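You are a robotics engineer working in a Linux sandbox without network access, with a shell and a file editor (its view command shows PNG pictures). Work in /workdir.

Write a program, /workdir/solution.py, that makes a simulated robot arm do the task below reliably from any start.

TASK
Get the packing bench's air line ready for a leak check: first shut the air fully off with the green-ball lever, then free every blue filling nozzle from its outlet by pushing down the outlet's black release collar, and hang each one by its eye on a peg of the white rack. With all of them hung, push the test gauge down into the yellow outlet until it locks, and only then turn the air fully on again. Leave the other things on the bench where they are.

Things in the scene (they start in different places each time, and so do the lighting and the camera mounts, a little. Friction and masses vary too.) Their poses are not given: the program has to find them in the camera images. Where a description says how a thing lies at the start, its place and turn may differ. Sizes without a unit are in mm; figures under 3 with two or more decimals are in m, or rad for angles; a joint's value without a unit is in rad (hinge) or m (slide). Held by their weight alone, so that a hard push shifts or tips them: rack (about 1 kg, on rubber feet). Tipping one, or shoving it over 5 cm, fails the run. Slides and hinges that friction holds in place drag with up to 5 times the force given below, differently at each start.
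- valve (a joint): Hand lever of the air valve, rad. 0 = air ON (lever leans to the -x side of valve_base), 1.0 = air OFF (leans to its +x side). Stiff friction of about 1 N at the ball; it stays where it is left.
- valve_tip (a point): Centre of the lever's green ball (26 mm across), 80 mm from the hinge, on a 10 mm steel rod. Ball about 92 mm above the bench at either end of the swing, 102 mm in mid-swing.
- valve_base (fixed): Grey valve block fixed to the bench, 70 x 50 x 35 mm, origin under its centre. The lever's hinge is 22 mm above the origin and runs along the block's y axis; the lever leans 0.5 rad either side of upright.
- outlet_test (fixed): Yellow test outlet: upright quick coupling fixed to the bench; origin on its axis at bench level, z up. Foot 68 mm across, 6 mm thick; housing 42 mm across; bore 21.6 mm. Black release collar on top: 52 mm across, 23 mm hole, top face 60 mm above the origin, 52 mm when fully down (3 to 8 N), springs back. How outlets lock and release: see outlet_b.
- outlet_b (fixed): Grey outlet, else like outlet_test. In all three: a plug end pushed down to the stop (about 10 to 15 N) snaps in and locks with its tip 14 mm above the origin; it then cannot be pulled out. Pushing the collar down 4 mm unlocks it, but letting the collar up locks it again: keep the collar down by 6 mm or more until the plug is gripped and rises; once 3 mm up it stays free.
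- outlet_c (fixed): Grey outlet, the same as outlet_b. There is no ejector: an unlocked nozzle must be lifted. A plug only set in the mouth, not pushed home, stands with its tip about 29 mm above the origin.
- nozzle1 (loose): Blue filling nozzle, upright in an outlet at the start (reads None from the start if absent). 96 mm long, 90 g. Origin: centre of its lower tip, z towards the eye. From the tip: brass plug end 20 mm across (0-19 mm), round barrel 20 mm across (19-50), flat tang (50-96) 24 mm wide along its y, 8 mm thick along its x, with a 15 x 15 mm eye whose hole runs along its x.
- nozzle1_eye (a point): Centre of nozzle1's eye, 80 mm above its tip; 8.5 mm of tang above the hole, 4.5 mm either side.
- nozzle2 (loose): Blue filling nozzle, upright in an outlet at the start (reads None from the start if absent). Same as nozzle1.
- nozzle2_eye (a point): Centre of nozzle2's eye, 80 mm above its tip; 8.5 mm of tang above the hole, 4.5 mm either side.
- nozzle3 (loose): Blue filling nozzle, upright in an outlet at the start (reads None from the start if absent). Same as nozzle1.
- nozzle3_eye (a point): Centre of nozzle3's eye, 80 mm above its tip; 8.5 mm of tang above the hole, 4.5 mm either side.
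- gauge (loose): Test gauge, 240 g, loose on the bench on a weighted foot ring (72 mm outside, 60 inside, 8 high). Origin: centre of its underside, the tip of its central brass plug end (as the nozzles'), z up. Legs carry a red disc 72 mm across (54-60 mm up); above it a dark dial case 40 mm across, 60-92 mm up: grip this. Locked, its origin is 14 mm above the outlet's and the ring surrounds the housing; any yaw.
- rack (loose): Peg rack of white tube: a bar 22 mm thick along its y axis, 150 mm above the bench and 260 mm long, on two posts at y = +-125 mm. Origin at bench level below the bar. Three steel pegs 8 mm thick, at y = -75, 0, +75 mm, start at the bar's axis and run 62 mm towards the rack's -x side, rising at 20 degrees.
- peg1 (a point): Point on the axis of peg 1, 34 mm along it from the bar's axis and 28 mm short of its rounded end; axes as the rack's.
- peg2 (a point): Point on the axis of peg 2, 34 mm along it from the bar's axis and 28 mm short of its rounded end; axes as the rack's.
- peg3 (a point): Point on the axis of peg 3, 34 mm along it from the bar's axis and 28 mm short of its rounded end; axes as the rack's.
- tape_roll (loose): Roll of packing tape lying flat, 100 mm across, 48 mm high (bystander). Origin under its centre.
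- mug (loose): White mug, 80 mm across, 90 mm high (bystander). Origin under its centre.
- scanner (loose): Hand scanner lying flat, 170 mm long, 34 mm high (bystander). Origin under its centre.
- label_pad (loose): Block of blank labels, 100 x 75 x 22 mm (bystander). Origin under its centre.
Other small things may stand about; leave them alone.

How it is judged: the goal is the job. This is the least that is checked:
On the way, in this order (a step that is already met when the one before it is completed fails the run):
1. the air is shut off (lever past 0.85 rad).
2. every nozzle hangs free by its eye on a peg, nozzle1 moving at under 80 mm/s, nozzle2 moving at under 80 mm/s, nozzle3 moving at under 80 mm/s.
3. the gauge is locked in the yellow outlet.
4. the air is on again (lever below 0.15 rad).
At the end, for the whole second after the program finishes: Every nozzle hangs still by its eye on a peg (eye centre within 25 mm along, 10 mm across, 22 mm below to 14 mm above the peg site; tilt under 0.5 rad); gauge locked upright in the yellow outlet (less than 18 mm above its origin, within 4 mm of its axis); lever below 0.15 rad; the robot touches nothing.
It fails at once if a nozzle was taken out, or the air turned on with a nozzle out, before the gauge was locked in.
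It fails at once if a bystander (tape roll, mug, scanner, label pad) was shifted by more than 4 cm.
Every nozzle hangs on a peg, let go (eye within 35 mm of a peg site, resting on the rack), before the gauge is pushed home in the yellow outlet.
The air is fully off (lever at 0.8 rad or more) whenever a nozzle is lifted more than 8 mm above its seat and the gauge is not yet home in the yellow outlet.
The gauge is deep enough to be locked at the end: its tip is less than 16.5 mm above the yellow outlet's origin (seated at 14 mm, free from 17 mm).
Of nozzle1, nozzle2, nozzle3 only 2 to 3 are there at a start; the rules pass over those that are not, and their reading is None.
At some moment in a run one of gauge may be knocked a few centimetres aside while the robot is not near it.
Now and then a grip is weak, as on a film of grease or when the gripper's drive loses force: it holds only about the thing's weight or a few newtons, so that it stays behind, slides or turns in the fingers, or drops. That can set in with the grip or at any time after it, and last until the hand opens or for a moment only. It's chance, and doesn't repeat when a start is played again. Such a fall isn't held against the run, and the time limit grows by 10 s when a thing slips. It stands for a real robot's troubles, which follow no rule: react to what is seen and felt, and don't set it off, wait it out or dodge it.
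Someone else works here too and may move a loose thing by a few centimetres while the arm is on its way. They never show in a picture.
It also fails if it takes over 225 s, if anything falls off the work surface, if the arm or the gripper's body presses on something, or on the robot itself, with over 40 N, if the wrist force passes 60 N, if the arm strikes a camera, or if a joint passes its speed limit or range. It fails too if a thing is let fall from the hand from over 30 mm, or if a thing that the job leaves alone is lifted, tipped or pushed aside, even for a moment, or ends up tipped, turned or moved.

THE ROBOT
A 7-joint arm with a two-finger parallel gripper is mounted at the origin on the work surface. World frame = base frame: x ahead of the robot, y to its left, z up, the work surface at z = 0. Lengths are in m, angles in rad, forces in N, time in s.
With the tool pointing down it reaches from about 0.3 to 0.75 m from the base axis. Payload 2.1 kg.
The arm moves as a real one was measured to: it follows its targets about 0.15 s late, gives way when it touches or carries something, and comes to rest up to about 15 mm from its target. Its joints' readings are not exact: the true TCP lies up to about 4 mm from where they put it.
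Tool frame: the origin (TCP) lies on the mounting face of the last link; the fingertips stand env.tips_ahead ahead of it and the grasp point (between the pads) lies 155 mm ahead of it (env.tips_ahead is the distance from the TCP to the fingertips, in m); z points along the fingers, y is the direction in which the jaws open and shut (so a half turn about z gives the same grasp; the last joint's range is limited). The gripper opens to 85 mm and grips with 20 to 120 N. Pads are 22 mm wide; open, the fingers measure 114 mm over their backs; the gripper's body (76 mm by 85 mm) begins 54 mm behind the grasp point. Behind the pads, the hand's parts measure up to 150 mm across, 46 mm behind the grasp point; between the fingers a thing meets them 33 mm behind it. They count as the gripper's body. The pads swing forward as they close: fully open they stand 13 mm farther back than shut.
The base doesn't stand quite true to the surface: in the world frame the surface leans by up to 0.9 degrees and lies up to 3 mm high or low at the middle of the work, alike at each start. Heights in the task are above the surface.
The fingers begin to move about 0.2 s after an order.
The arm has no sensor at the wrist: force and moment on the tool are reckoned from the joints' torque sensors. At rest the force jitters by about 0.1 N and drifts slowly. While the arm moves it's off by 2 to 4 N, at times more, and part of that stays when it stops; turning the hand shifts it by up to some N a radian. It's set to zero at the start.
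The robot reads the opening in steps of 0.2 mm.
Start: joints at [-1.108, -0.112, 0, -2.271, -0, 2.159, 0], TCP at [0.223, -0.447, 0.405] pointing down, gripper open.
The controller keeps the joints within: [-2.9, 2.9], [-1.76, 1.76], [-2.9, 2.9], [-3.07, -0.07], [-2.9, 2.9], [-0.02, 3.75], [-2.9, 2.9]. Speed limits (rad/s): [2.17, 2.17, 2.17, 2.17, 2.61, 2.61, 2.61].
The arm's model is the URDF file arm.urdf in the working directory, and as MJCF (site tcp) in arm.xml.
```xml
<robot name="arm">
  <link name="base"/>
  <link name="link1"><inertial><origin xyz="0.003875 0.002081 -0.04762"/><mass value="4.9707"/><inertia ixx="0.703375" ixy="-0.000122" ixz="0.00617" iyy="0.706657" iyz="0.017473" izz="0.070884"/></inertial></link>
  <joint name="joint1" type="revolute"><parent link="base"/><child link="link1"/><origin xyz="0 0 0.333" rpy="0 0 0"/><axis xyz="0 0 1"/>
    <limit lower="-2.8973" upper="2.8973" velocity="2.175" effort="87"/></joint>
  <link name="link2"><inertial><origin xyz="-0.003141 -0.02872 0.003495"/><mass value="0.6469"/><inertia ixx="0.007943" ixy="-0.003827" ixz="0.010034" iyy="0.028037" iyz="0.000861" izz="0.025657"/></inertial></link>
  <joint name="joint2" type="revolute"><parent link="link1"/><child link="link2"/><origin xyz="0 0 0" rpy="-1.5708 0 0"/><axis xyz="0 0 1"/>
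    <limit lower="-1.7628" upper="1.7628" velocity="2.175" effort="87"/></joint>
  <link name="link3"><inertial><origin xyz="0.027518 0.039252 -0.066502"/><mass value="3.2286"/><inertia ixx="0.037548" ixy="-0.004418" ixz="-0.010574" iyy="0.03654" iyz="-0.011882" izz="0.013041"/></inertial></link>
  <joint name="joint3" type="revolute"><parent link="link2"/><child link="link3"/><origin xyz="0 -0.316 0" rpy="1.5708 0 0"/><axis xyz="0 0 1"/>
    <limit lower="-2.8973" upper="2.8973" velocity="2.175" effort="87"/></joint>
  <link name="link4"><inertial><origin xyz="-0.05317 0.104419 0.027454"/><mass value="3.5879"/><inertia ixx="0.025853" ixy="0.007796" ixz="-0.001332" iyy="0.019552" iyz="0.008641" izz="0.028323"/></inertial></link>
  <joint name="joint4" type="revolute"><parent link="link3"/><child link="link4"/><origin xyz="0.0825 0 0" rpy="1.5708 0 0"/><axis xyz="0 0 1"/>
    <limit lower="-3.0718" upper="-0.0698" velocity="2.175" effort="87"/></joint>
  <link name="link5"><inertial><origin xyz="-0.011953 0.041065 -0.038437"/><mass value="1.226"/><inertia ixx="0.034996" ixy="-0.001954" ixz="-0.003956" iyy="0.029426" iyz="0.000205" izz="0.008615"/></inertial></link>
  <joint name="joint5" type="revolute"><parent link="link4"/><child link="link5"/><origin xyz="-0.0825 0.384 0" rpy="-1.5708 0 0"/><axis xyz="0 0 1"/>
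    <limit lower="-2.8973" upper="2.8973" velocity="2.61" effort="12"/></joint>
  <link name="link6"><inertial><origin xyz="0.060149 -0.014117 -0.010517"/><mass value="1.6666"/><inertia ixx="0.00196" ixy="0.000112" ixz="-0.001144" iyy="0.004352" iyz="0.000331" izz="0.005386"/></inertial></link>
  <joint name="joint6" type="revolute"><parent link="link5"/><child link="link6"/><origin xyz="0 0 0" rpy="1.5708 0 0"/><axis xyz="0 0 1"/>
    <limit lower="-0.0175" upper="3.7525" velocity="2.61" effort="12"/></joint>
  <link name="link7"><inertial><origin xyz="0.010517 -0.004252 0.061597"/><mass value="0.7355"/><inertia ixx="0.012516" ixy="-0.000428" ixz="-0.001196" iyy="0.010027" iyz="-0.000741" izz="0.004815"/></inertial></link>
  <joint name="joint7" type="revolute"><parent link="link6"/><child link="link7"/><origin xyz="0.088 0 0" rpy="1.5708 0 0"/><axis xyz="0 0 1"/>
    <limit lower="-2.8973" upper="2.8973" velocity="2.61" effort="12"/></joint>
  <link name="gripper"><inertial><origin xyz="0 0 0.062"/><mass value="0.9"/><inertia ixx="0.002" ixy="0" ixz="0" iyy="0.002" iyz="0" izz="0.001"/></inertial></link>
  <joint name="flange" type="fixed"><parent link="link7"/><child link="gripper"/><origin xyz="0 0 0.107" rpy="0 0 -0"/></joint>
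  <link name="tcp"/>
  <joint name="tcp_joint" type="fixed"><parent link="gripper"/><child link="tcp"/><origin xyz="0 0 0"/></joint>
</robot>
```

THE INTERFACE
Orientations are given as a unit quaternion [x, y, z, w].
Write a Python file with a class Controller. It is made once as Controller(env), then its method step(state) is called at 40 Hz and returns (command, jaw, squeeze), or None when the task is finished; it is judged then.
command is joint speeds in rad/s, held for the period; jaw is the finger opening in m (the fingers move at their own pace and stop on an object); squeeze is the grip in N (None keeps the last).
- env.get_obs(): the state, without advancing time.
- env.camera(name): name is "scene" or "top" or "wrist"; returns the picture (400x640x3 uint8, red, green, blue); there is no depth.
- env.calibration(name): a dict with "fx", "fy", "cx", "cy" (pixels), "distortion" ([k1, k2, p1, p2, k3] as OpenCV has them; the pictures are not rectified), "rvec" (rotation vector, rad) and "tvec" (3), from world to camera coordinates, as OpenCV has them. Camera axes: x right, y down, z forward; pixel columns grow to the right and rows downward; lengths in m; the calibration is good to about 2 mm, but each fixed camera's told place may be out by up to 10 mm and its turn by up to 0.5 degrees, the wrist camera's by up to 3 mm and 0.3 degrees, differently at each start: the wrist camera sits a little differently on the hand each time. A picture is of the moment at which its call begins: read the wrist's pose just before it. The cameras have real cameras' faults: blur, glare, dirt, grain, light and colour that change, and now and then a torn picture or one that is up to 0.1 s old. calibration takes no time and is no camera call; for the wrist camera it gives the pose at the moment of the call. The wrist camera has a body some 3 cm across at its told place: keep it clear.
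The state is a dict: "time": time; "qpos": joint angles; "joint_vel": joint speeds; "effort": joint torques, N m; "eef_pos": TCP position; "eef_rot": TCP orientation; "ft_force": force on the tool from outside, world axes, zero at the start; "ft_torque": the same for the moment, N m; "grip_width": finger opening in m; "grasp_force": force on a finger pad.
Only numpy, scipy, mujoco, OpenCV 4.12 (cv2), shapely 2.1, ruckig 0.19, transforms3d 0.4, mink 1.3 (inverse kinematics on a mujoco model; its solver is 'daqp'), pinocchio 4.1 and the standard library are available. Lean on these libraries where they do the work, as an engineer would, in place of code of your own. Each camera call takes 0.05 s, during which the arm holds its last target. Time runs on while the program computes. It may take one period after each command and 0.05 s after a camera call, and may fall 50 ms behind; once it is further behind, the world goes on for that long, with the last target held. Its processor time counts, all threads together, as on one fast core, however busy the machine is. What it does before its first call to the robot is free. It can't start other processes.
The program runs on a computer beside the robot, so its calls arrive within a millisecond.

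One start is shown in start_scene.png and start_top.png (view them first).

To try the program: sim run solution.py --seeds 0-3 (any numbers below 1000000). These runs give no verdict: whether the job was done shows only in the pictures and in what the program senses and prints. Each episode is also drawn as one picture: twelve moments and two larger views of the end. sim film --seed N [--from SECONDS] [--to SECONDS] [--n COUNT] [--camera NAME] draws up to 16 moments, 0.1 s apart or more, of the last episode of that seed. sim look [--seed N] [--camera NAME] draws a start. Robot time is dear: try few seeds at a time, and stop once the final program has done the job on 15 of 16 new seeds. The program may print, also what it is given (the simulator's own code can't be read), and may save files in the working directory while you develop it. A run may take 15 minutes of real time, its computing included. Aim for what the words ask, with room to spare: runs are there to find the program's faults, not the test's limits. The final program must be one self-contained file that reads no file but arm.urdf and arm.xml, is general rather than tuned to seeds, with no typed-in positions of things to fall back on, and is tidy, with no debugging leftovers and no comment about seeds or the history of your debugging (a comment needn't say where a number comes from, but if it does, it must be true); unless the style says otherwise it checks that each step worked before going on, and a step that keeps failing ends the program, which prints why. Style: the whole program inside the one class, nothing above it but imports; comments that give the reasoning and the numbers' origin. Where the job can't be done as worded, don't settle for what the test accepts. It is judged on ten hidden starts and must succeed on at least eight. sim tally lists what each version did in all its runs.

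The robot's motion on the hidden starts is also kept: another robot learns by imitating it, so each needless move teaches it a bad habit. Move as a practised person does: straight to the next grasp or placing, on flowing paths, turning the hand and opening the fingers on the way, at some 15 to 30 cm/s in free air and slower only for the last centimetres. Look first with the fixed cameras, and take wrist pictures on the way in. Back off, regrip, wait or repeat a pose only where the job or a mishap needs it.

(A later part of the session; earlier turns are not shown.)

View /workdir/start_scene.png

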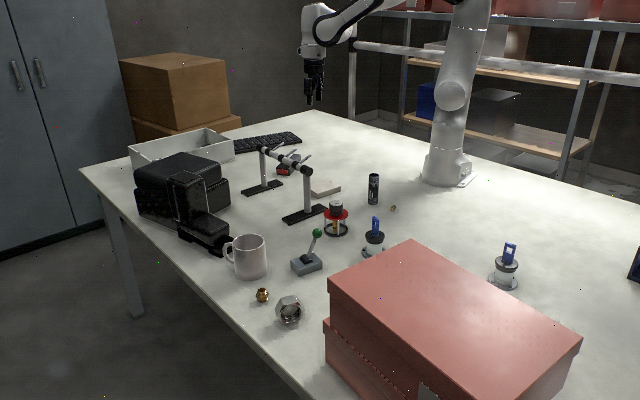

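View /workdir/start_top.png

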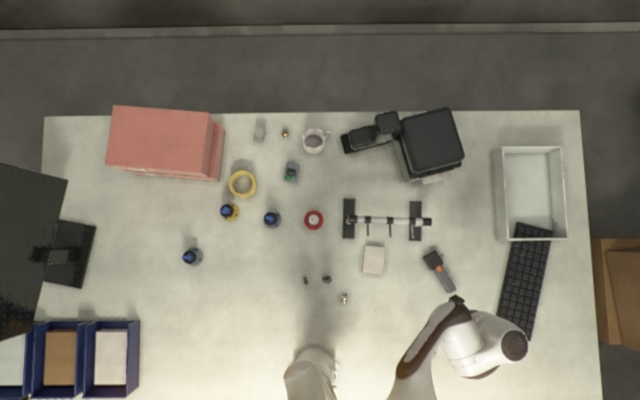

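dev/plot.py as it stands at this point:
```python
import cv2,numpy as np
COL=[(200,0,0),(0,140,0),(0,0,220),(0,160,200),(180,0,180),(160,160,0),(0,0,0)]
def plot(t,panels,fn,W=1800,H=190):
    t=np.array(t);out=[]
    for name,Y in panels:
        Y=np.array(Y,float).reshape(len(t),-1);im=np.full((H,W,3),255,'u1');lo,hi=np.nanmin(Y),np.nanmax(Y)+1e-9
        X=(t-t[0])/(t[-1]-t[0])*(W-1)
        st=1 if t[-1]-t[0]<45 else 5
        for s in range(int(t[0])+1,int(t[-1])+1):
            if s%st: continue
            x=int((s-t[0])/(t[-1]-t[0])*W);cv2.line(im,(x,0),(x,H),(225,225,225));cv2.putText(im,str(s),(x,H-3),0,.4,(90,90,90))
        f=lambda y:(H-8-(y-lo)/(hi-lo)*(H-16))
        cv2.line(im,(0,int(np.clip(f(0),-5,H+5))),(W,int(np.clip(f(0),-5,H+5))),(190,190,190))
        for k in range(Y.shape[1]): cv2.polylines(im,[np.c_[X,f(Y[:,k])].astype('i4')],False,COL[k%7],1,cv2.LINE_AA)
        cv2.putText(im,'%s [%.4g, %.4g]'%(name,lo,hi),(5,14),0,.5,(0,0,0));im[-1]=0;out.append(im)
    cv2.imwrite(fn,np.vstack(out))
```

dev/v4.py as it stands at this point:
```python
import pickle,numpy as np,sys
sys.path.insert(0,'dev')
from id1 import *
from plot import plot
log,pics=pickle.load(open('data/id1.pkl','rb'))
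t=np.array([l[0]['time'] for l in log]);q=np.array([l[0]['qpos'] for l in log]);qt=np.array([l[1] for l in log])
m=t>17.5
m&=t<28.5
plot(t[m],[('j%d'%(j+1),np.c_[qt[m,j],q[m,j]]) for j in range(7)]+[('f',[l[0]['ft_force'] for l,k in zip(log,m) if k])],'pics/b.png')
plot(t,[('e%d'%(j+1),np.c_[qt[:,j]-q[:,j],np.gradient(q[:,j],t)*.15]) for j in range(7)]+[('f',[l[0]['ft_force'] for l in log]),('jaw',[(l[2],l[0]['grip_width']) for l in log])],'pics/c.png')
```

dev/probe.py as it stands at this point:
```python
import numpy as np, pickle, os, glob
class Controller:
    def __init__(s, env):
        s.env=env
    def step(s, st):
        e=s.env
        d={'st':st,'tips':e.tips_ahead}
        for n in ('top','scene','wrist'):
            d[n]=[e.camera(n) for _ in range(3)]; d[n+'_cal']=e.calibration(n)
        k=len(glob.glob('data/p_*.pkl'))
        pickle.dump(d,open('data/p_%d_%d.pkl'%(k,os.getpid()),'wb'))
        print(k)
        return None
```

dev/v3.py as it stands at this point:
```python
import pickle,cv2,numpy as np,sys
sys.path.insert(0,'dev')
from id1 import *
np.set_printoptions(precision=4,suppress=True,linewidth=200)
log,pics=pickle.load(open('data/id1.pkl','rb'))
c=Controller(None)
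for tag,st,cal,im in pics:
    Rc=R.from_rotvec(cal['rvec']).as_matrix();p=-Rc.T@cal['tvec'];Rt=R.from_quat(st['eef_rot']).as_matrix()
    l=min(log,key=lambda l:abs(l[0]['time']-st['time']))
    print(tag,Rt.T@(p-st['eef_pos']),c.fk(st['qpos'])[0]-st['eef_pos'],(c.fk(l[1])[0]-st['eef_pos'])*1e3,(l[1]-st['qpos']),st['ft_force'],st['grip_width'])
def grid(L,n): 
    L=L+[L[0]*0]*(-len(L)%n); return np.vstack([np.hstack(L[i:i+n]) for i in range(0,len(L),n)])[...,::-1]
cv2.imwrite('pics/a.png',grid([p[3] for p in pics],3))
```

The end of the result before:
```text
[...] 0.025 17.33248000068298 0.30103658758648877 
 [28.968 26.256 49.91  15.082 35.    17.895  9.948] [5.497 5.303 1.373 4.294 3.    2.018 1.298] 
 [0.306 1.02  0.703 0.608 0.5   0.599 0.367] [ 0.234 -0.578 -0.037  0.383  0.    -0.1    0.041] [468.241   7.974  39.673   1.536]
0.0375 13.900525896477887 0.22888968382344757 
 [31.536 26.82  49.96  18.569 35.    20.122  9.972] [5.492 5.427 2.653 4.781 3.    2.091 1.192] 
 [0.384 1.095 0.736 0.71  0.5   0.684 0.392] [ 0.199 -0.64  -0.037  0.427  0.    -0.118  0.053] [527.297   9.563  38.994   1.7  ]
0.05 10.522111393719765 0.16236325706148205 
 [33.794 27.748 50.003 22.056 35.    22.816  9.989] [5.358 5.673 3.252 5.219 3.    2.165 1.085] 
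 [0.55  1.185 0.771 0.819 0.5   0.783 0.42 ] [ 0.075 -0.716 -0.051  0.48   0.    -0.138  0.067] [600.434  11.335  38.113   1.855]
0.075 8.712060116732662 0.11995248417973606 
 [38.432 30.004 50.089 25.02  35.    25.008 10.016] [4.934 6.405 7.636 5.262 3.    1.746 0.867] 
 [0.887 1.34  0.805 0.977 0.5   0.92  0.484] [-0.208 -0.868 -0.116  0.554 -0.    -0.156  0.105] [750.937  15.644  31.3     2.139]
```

```bash
cd /workdir; cat > dev/armsim.py <<'E'
import numpy as np, mujoco
class Arm:
    Kq=np.array([40,30,50,25,35,25,10.]);Dq=np.array([4,6,5,5,3,2,1.]);Kx=np.repeat([750,15.],3);Dx=np.repeat([37,2.],3)
    def __init__(s,q0,F,B,delay=.07,tf=0.005,visc=0):
        s.m=m=mujoco.MjModel.from_xml_path('arm.xml');s.d=mujoco.MjData(m);m.opt.gravity[:]=0;m.opt.timestep=.0025
        m.dof_frictionloss[:]=F;m.dof_solimp[:,:2]=.9999;m.dof_solref[:,0]=.005;m.dof_damping[:]=s.Dq+visc;m.opt.integrator=3
        s.B=np.array(B);s.d.qpos[:]=q0;s.qt=q0.copy();s.qf=q0.copy();s.h=[q0.copy()]*60;s.delay=delay;s.tf=tf;s.J=np.zeros((6,7));s.t=0
    def step(s,v,T=.025):
        for _ in range(int(round(T/.0025))):
            s.qt=s.qt+v*.0025;s.h.append(s.qt);s.h.pop(0);k=s.delay/.0025;i=int(k)
            s.qf+=(s.h[-1-i]*(1-(k-i))+s.h[-2-i]*(k-i)-s.qf)*(1-np.exp(-.0025/s.tf))
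            mujoco.mj_step1(s.m,s.d);mujoco.mj_jacSite(s.m,s.d,s.J[:3],s.J[3:],0);J=s.J;e=s.qf-s.d.qpos
            s.d.qfrc_applied[:]=s.Kq*e+J.T@(s.Kx*(J@e)-s.Dx*(J@s.d.qvel))-s.B
            mujoco.mj_step2(s.m,s.d);s.t+=.0025
if __name__=='__main__':
    import pickle
    from scipy.optimize import least_squares
    np.set_printoptions(precision=4,suppress=True,linewidth=200)
    log,pics=pickle.load(open('data/id1.pkl','rb'))
    t=np.array([l[0]['time'] for l in log]);q=np.array([l[0]['qpos'] for l in log]);qt=np.array([l[1] for l in log])
    def res(p):
        a=Arm(q[0],p[:7],p[7:14],p[14],p[15],p[16]);o=[q[0]]
        for i in range(1,len(t)):
            if t[i]-t[i-1]>.03:a.step(np.zeros(7),t[i]-t[i-1]-.025)
            a.step((qt[i]-qt[i-1])*40);o.append(a.d.qpos.copy())
        return (np.array(o)-q).ravel()*1e3
    p0=np.r_[.7,1.3,.8,.95,.9,.9,.47,0,-.83,-.1,.55,0,-.15,.09,.055,.015,0]
    s=least_squares(lambda p:res(p-1),p0+1,diff_step=2e-3,max_nfev=10);print(s.x-1,s.fun.reshape(-1,7).std(0))
E
time python3 dev/armsim.py
```

```text
[ 0.9796  1.3146  0.6166  1.0426  0.9     0.8932  0.4822 -0.1039 -0.5921 -0.2151  0.3553 -0.3529 -0.2112  0.0718  0.0731  0.0017 -0.0044] [0.8227 1.4519 0.8347 1.2798 0.0217 0.534  0.5391]
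WARNING: Nan, Inf or huge value in QACC at DOF 0. The simulation is unstable. Time = 0.4075.

/workdir/dev/armsim.py:13: RuntimeWarning: overflow encountered in multiply
  s.d.qfrc_applied[:]=s.Kq*e+J.T@(s.Kx*(J@e)-s.Dx*(J@s.d.qvel))-s.B
/workdir/dev/armsim.py:13: RuntimeWarning: invalid value encountered in matmul
  s.d.qfrc_applied[:]=s.Kq*e+J.T@(s.Kx*(J@e)-s.Dx*(J@s.d.qvel))-s.B
/workdir/dev/armsim.py:13: RuntimeWarning: overflow encountered in matmul
  s.d.qfrc_applied[:]=s.Kq*e+J.T@(s.Kx*(J@e)-s.Dx*(J@s.d.qvel))-s.B
/workdir/dev/armsim.py:11: RuntimeWarning: overflow encountered in add
  s.qf+=(s.h[-1-i]*(1-(k-i))+s.h[-2-i]*(k-i)-s.qf)*(1-np.exp(-.0025/s.tf))
WARNING: Nan, Inf or huge value in QACC at DOF 0. The simulation is unstable. Time = 0.3600.

WARNING: Nan, Inf or huge value in QACC at DOF 0. The simulation is unstable. Time = 0.3325.


real	1m33.983s
user	1m35.277s
sys	0m0.260s
```

```bash
cd /workdir; rm -f MUJOCO_LOG.TXT; mkdir -p data/p; python3 - <<'E'
import glob,os
m={0:1,1:0,6:7,7:6}
for f in glob.glob('data/p_*.pkl'):
    k=int(f.split('_')[1]); os.rename(f,'data/p/%03d.pkl'%m.get(k,k))
E
sed -i "s/print(k)/print(k,os.getpid())/" dev/probe.py; sim run dev/probe.py --seeds 12-35 > data/probe.txt; python3 - <<'E'
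import re,os,pickle,cv2,numpy as np,glob
for s,k,p in re.findall(r'seed (\d+):.*?printed:\s+(\d+) (\d+)',open('data/probe.txt').read(),re.S): os.rename(f'data/p_{k}_{p}.pkl','data/p/%03d.pkl'%int(s))
T=[]
for f in sorted(glob.glob('data/p/*.pkl'))[12:]:
    im=cv2.resize(pickle.load(open(f,'rb'))['top'][1][100:330,160:480],None,fx=1.5,fy=1.5,interpolation=cv2.INTER_CUBIC);cv2.putText(im,f[-7:-4],(5,335),0,.6,(255,0,0));T.append(im)
cv2.imwrite('pics/a.png',np.vstack([np.hstack(T[i:i+4]) for i in range(0,24,4)])[...,::-1])
E
```

View /workdir/pics/a.png

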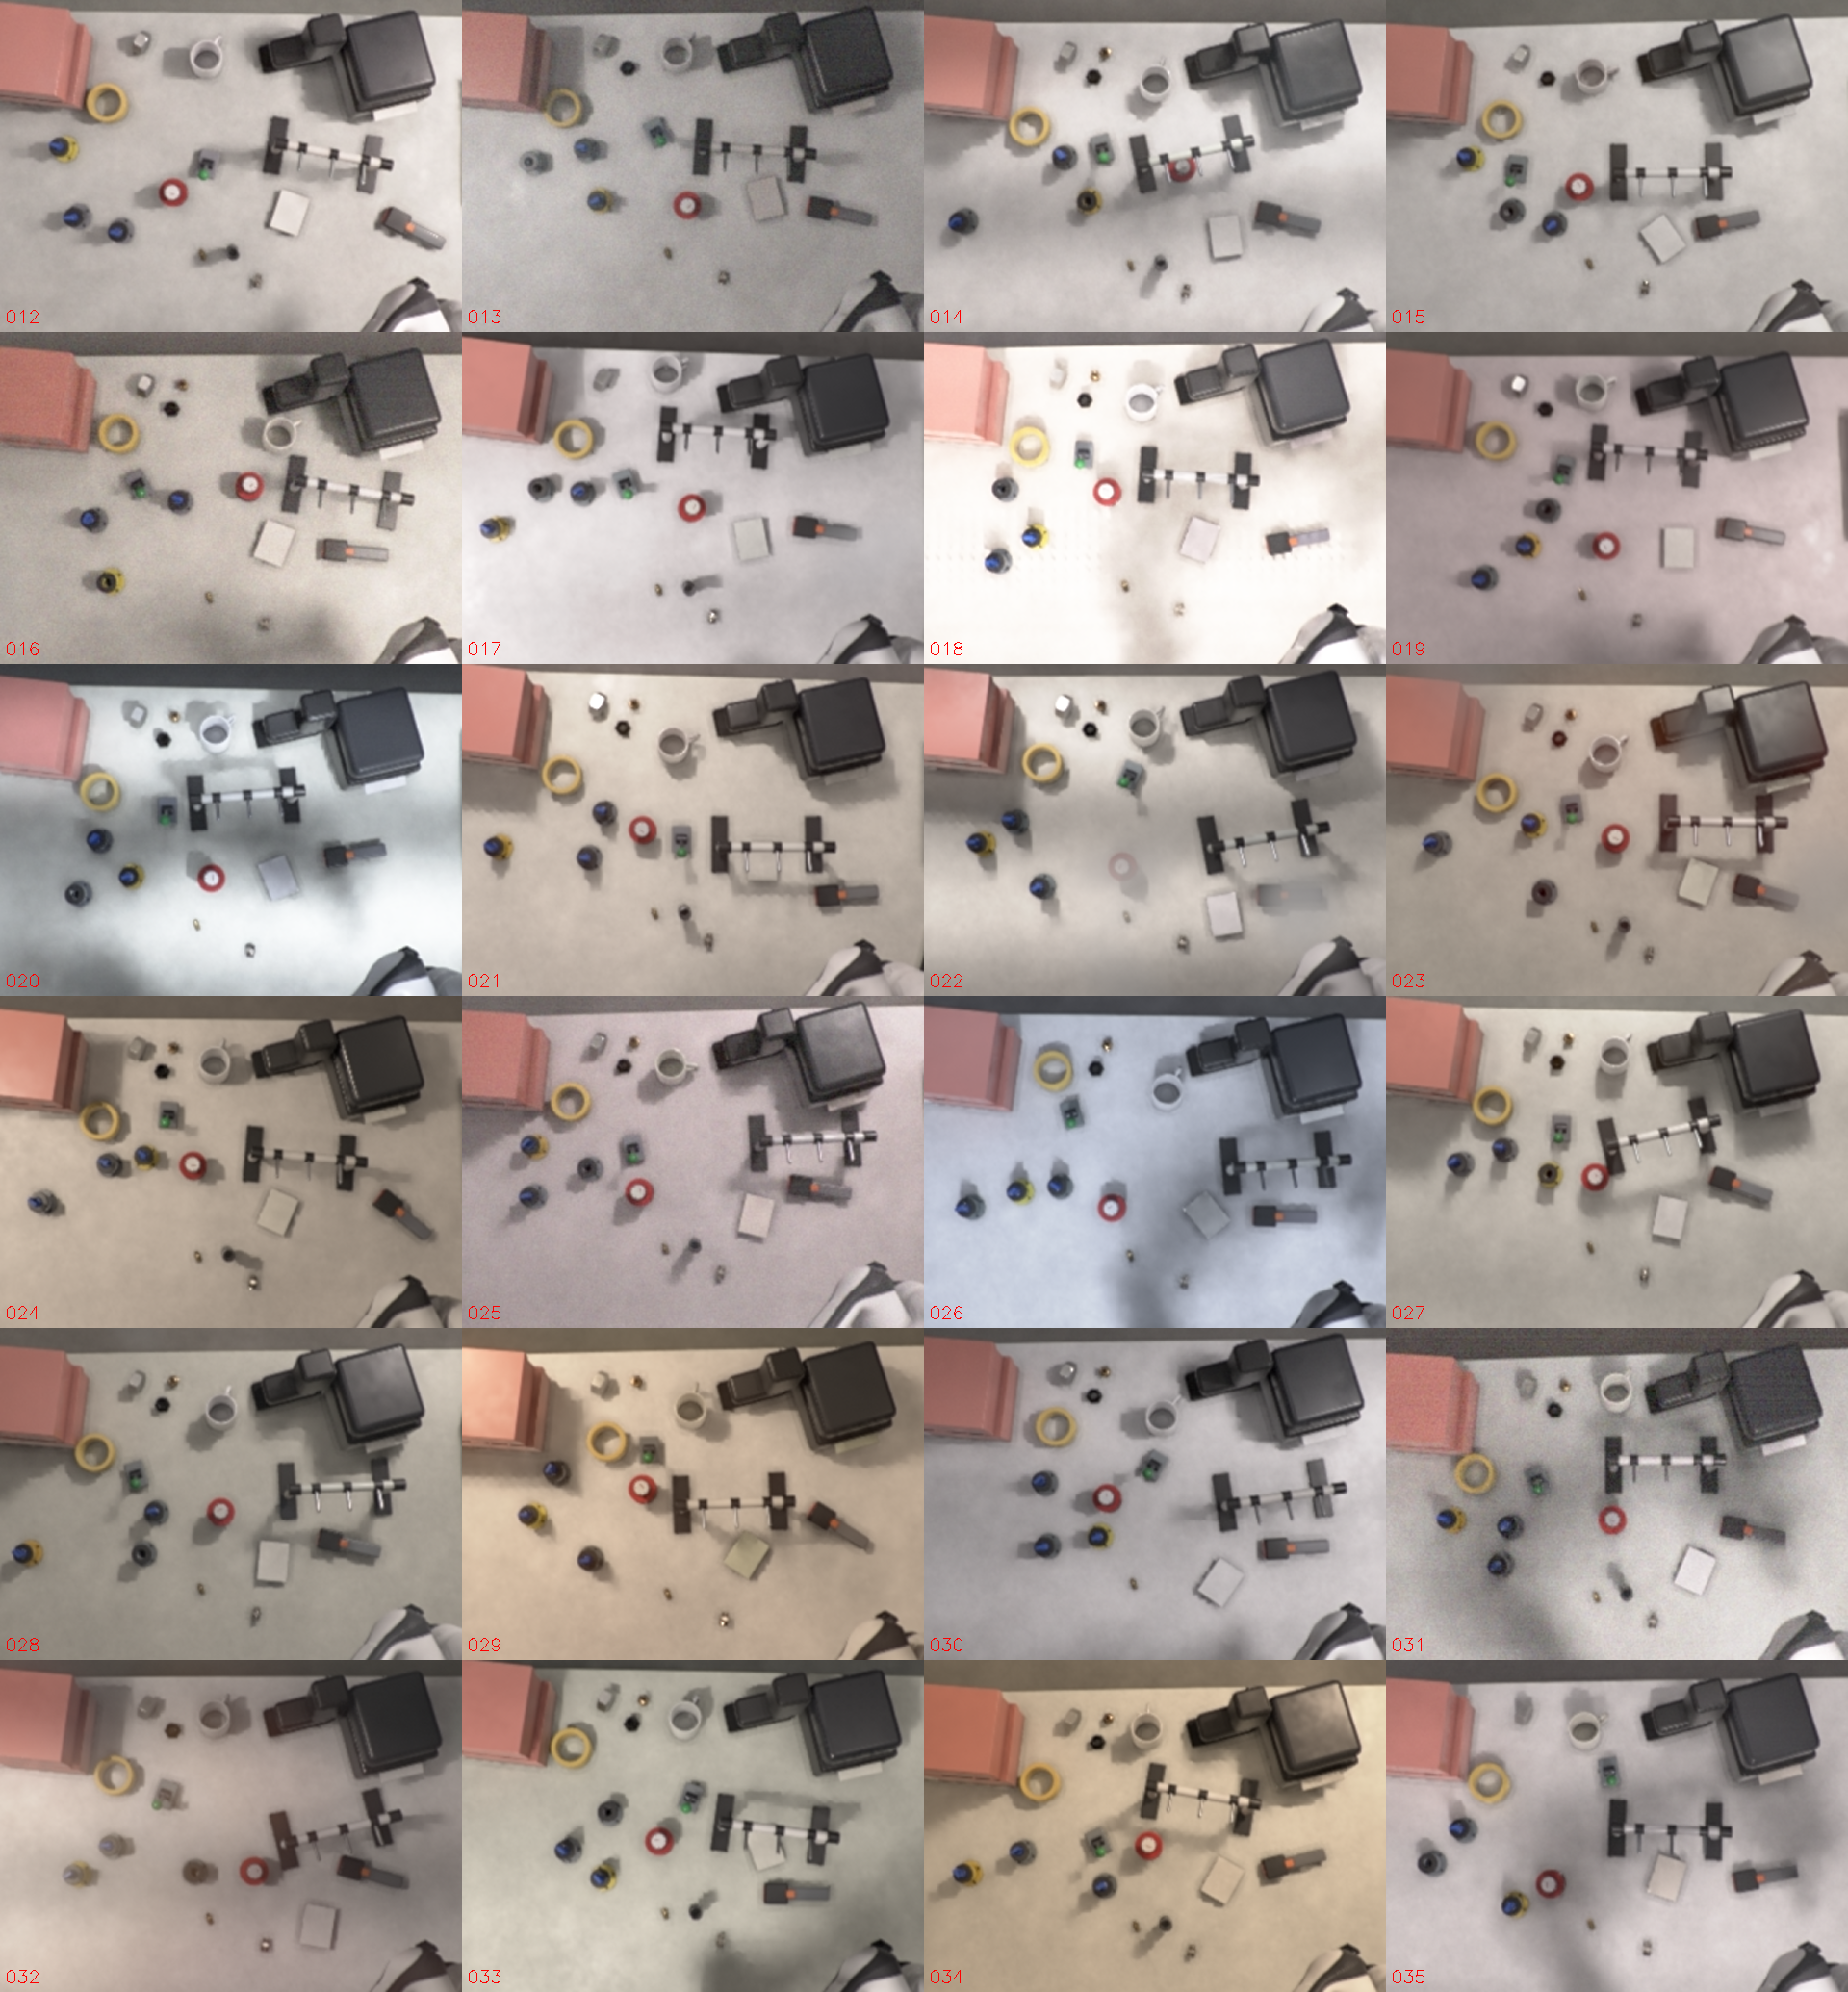

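```bash
cd /workdir; cat > dev/tune.py <<'E'
import numpy as np,mujoco,sys
sys.path.insert(0,'dev')
from armsim import Arm
from scipy.spatial.transform import Rotation as R
from multiprocessing import Pool
m=mujoco.MjModel.from_xml_path('arm.xml');d=mujoco.MjData(m)
def fk(q):
    d.qpos[:]=q;mujoco.mj_kinematics(m,d);mujoco.mj_comPos(m,d);J=np.zeros((6,7));mujoco.mj_jacSite(m,d,J[:3],J[3:],0)
    Rm=d.site_xmat[0].reshape(3,3).copy();return d.site_xpos[0]+Rm[:,2]*.1734,Rm,J
def prof(t,T):
    a=min(T/2,.6);t=min(max(t,0),T);r=lambda u:a*(u**3-u**4/2)
    return (r(t/a) if t<a else T-a-r((T-t)/a) if t>T-a else t-a/2)/(T-a)
mv=[(0,2,[.1,.35,0,.4,0]),(1.7,1.3,[0,0,-.1,0,0]),(2.9,.4,[.002,-.003,0,.03,0]),(3.1,1.5,[0,0,-.09,0,0]),(5,1.2,[0,0,.19,0,0]),(5.7,2.2,[-.08,-.5,0,-.5,0]),(8,1.3,[.003,-.002,-.11,0,.25]),(9.4,1.2,[.04,0,-.014,0,0]),(10.2,.8,[0,0,-.002,0,-.2]),(11.5,.4,[.001,.001,0,0,0])]
x0=np.array([.45,0,.25,0,0]);q=np.array([0,0,0,-2.2,0,2.2,0.]);Q=[]
for i in range(-30,500):
    x=x0+sum(np.array(dx)*prof(i/40-t0,T) for t0,T,dx in mv);Rd=R.from_euler('ZY',x[3:]).as_matrix()@np.diag([1,-1,-1.])
    for _ in range(2):
        p,Rm,J=fk(q);e=np.r_[x[:3]-Rd[:,2]*.1734-(p-Rm[:,2]*.1734),R.from_matrix(Rd@Rm.T).as_rotvec()];k=[0,1,3,4,5,6];q=q.copy();q[k]+=np.linalg.solve(J[:,k],e)
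    if i>=0:Q.append(q)
Q=np.array(Q);P=np.array([fk(q)[0] for q in Q]);tt=np.arange(len(Q))/40
fine=((tt>3.3)&(tt<5))|(tt>9.3)
F0=np.array([.9,1.3,.7,1.0,.9,.9,.48]);B0=np.array([0,-.7,-.1,.42,0,-.19,.08])
def run(p,seed,full=False):
    c,e0,T1,kp,ki,kd,lp,imax=p
    rg=np.random.default_rng(seed);a=Arm(Q[0],F0*rg.uniform(.75,1.3,7),B0+F0*rg.uniform(-.25,.25,7),.075,.002)
    I=np.zeros(7);u=Q[0].copy();o=[];fr=np.zeros(7);M=np.zeros((7,7));V=[];qp=Q[0]
    for i in range(len(Q)):
        q=a.d.qpos.copy();g=lambda k:Q[max(i-k,0)]
        x,Rm,J=fk(q);mujoco.mj_crb(m,d);mujoco.mj_fullM(m,d,M) if False else None
        K=np.diag(Arm.Kq)+J.T@(Arm.Kx[:,None]*J);D=np.diag(Arm.Dq)+J.T@(Arm.Dx[:,None]*J)
        e=g(4)-q;v=(g(0)-g(1))*40;acc=(g(0)-2*g(1)+g(2))*1600;Ma=np.zeros(7);mujoco.mj_mulM(m,d,Ma,acc)
        ed=(g(4)-g(5))*40-(q-qp)*40;qp=q
        fr+=lp*(c*F0*np.tanh((v*T1+e+kd*ed)/e0)-fr)
        I=np.clip(I+ki*.025*K@e,-imax*F0,imax*F0)
        un=g(0)+kp*e+np.linalg.solve(K,Ma+D@v+B0+fr+I)
        cmd=np.clip((un-u)*40,-1.9,1.9);u=u+cmd/40;a.step(cmd);V.append(cmd);o.append(x-P[max(i-4,0)])
    o=np.array(o)*1e3;V=np.array(V)
    if full:return o,V
    n=np.linalg.norm(o,axis=1);return np.sqrt((n[fine]**2).mean())+.3*n[fine].max()+.2*np.sqrt((n**2).mean())+3*np.sqrt((np.diff(V,axis=0)**2).mean())
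def cost(p):return np.mean([run(p,s) for s in range(4)])
if __name__=='__main__':
    np.set_printoptions(precision=4,suppress=True)
    mu=np.log([.8,.002,.2,.3,2,.03,.6,1.]);sg=np.array([.2,.6,.6,.6,.5,.6,.3,.3]);rg=np.random.default_rng(0)
    with Pool(4) as pl:
        for it in range(8):
            X=np.exp(mu+sg*rg.normal(size=(40,8)));X[:,6]=np.minimum(X[:,6],1);cs=np.array(pl.map(cost,X));b=np.log(X[np.argsort(cs)[:8]]);mu=b.mean(0);sg=.5*sg+.5*b.std(0);print(np.sort(cs)[:3],np.exp(mu),flush=True)
    from plot import plot
    r=[run(np.exp(mu),s,True) for s in (7,8,9)];plot(tt,[('e',x[0]) for x in r]+[('v',r[0][1])],'pics/a.png')
E
time OMP_NUM_THREADS=1 python3 dev/tune.py
```

View /workdir/pics/a.png

```text
[1.9147 1.9199 1.9809] [0.8239 0.0014 0.1631 0.303  1.882  0.0334 0.6194 1.0852]
[1.8315 1.8604 1.8653] [0.8692 0.0012 0.1486 0.3093 2.1124 0.0304 0.7146 1.0288]
[1.7825 1.7838 1.8045] [0.8524 0.0009 0.106  0.3292 2.2929 0.0284 0.7578 1.0369]
[1.7729 1.7746 1.7754] [0.8576 0.0007 0.086  0.3794 2.2539 0.024  0.7477 1.1347]
[1.7751 1.7801 1.7806] [0.852  0.0007 0.1032 0.4008 2.3105 0.0259 0.8035 1.0684]
[1.753  1.756  1.7614] [0.8551 0.0006 0.0834 0.3867 2.2185 0.0231 0.8327 0.9955]
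[1.7524 1.7573 1.7599] [0.8569 0.0006 0.0798 0.4235 2.0835 0.0226 0.8099 1.131 ]
[1.7482 1.7508 1.7514] [0.8563 0.0006 0.068  0.4118 2.018  0.0216 0.8132 0.9865]

real	2m38.829s
user	9m27.030s
sys	0m0.430s
```

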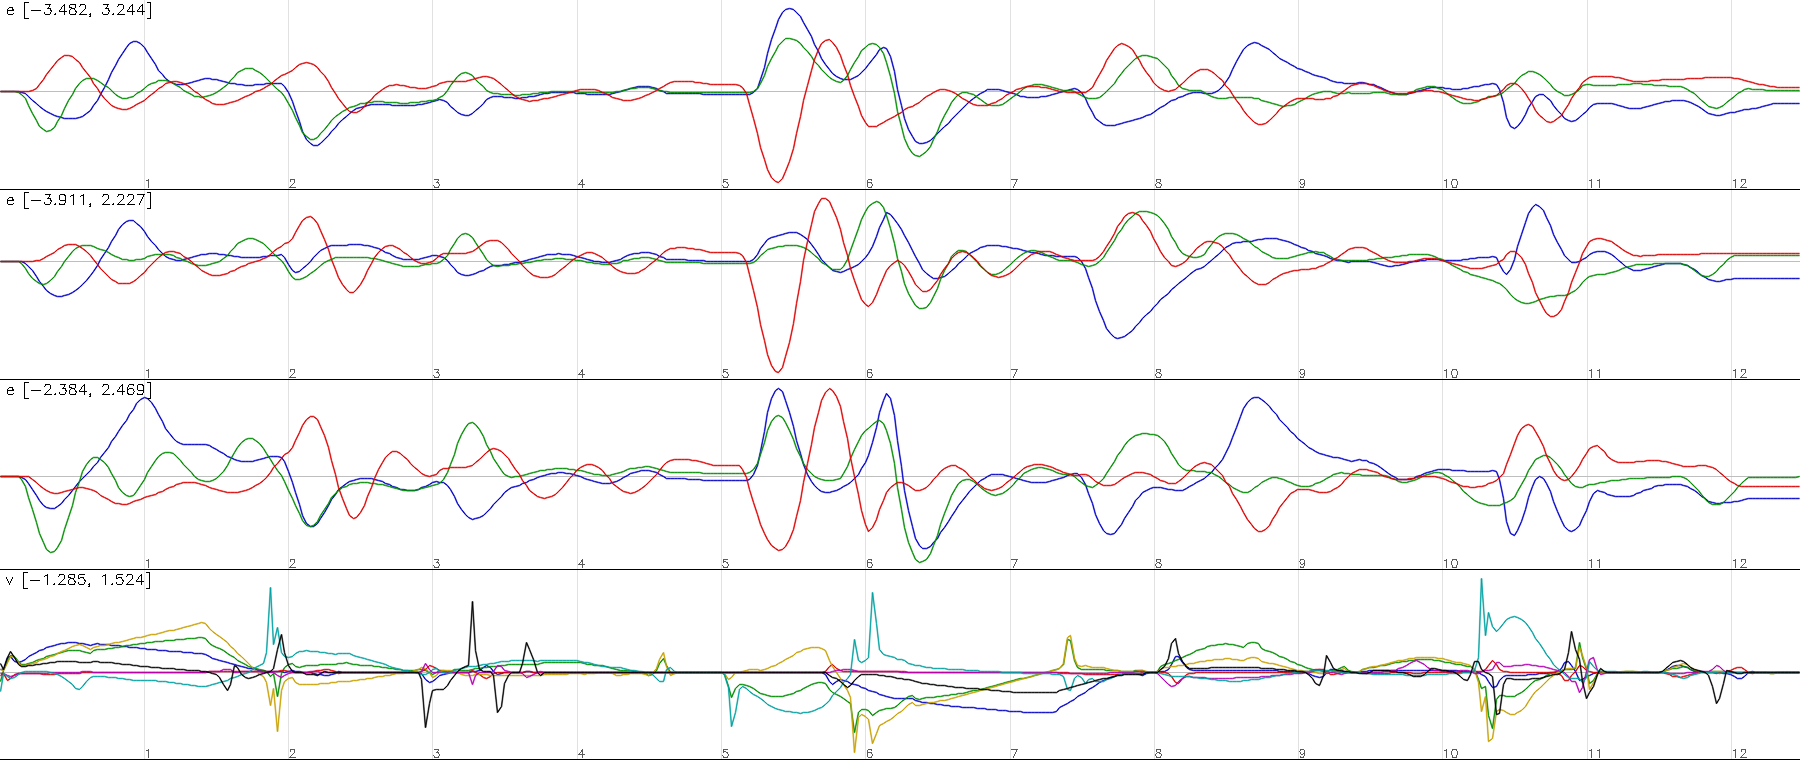

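```bash
cd /workdir; python3 - <<'E'
import pickle,cv2,numpy as np
log,pics=pickle.load(open('data/id1.pkl','rb'))
z=lambda i,x,y,w,h,s:cv2.resize(pics[i][3][y:y+h,x:x+w],None,fx=s,fy=s,interpolation=cv2.INTER_CUBIC)
a=z(2,0,100,640,200,3)
b=np.hstack([z(4,440,220,160,160,4),z(10,230,120,160,160,4),z(10,10,190,160,160,4)])
c=np.hstack([z(3,230,120,160,160,4),z(8,0,110,160,160,4),z(6,210,130,160,160,4)])
cv2.imwrite('pics/a.png',np.vstack([a,b,c])[...,::-1])
E
```

View /workdir/pics/a.png

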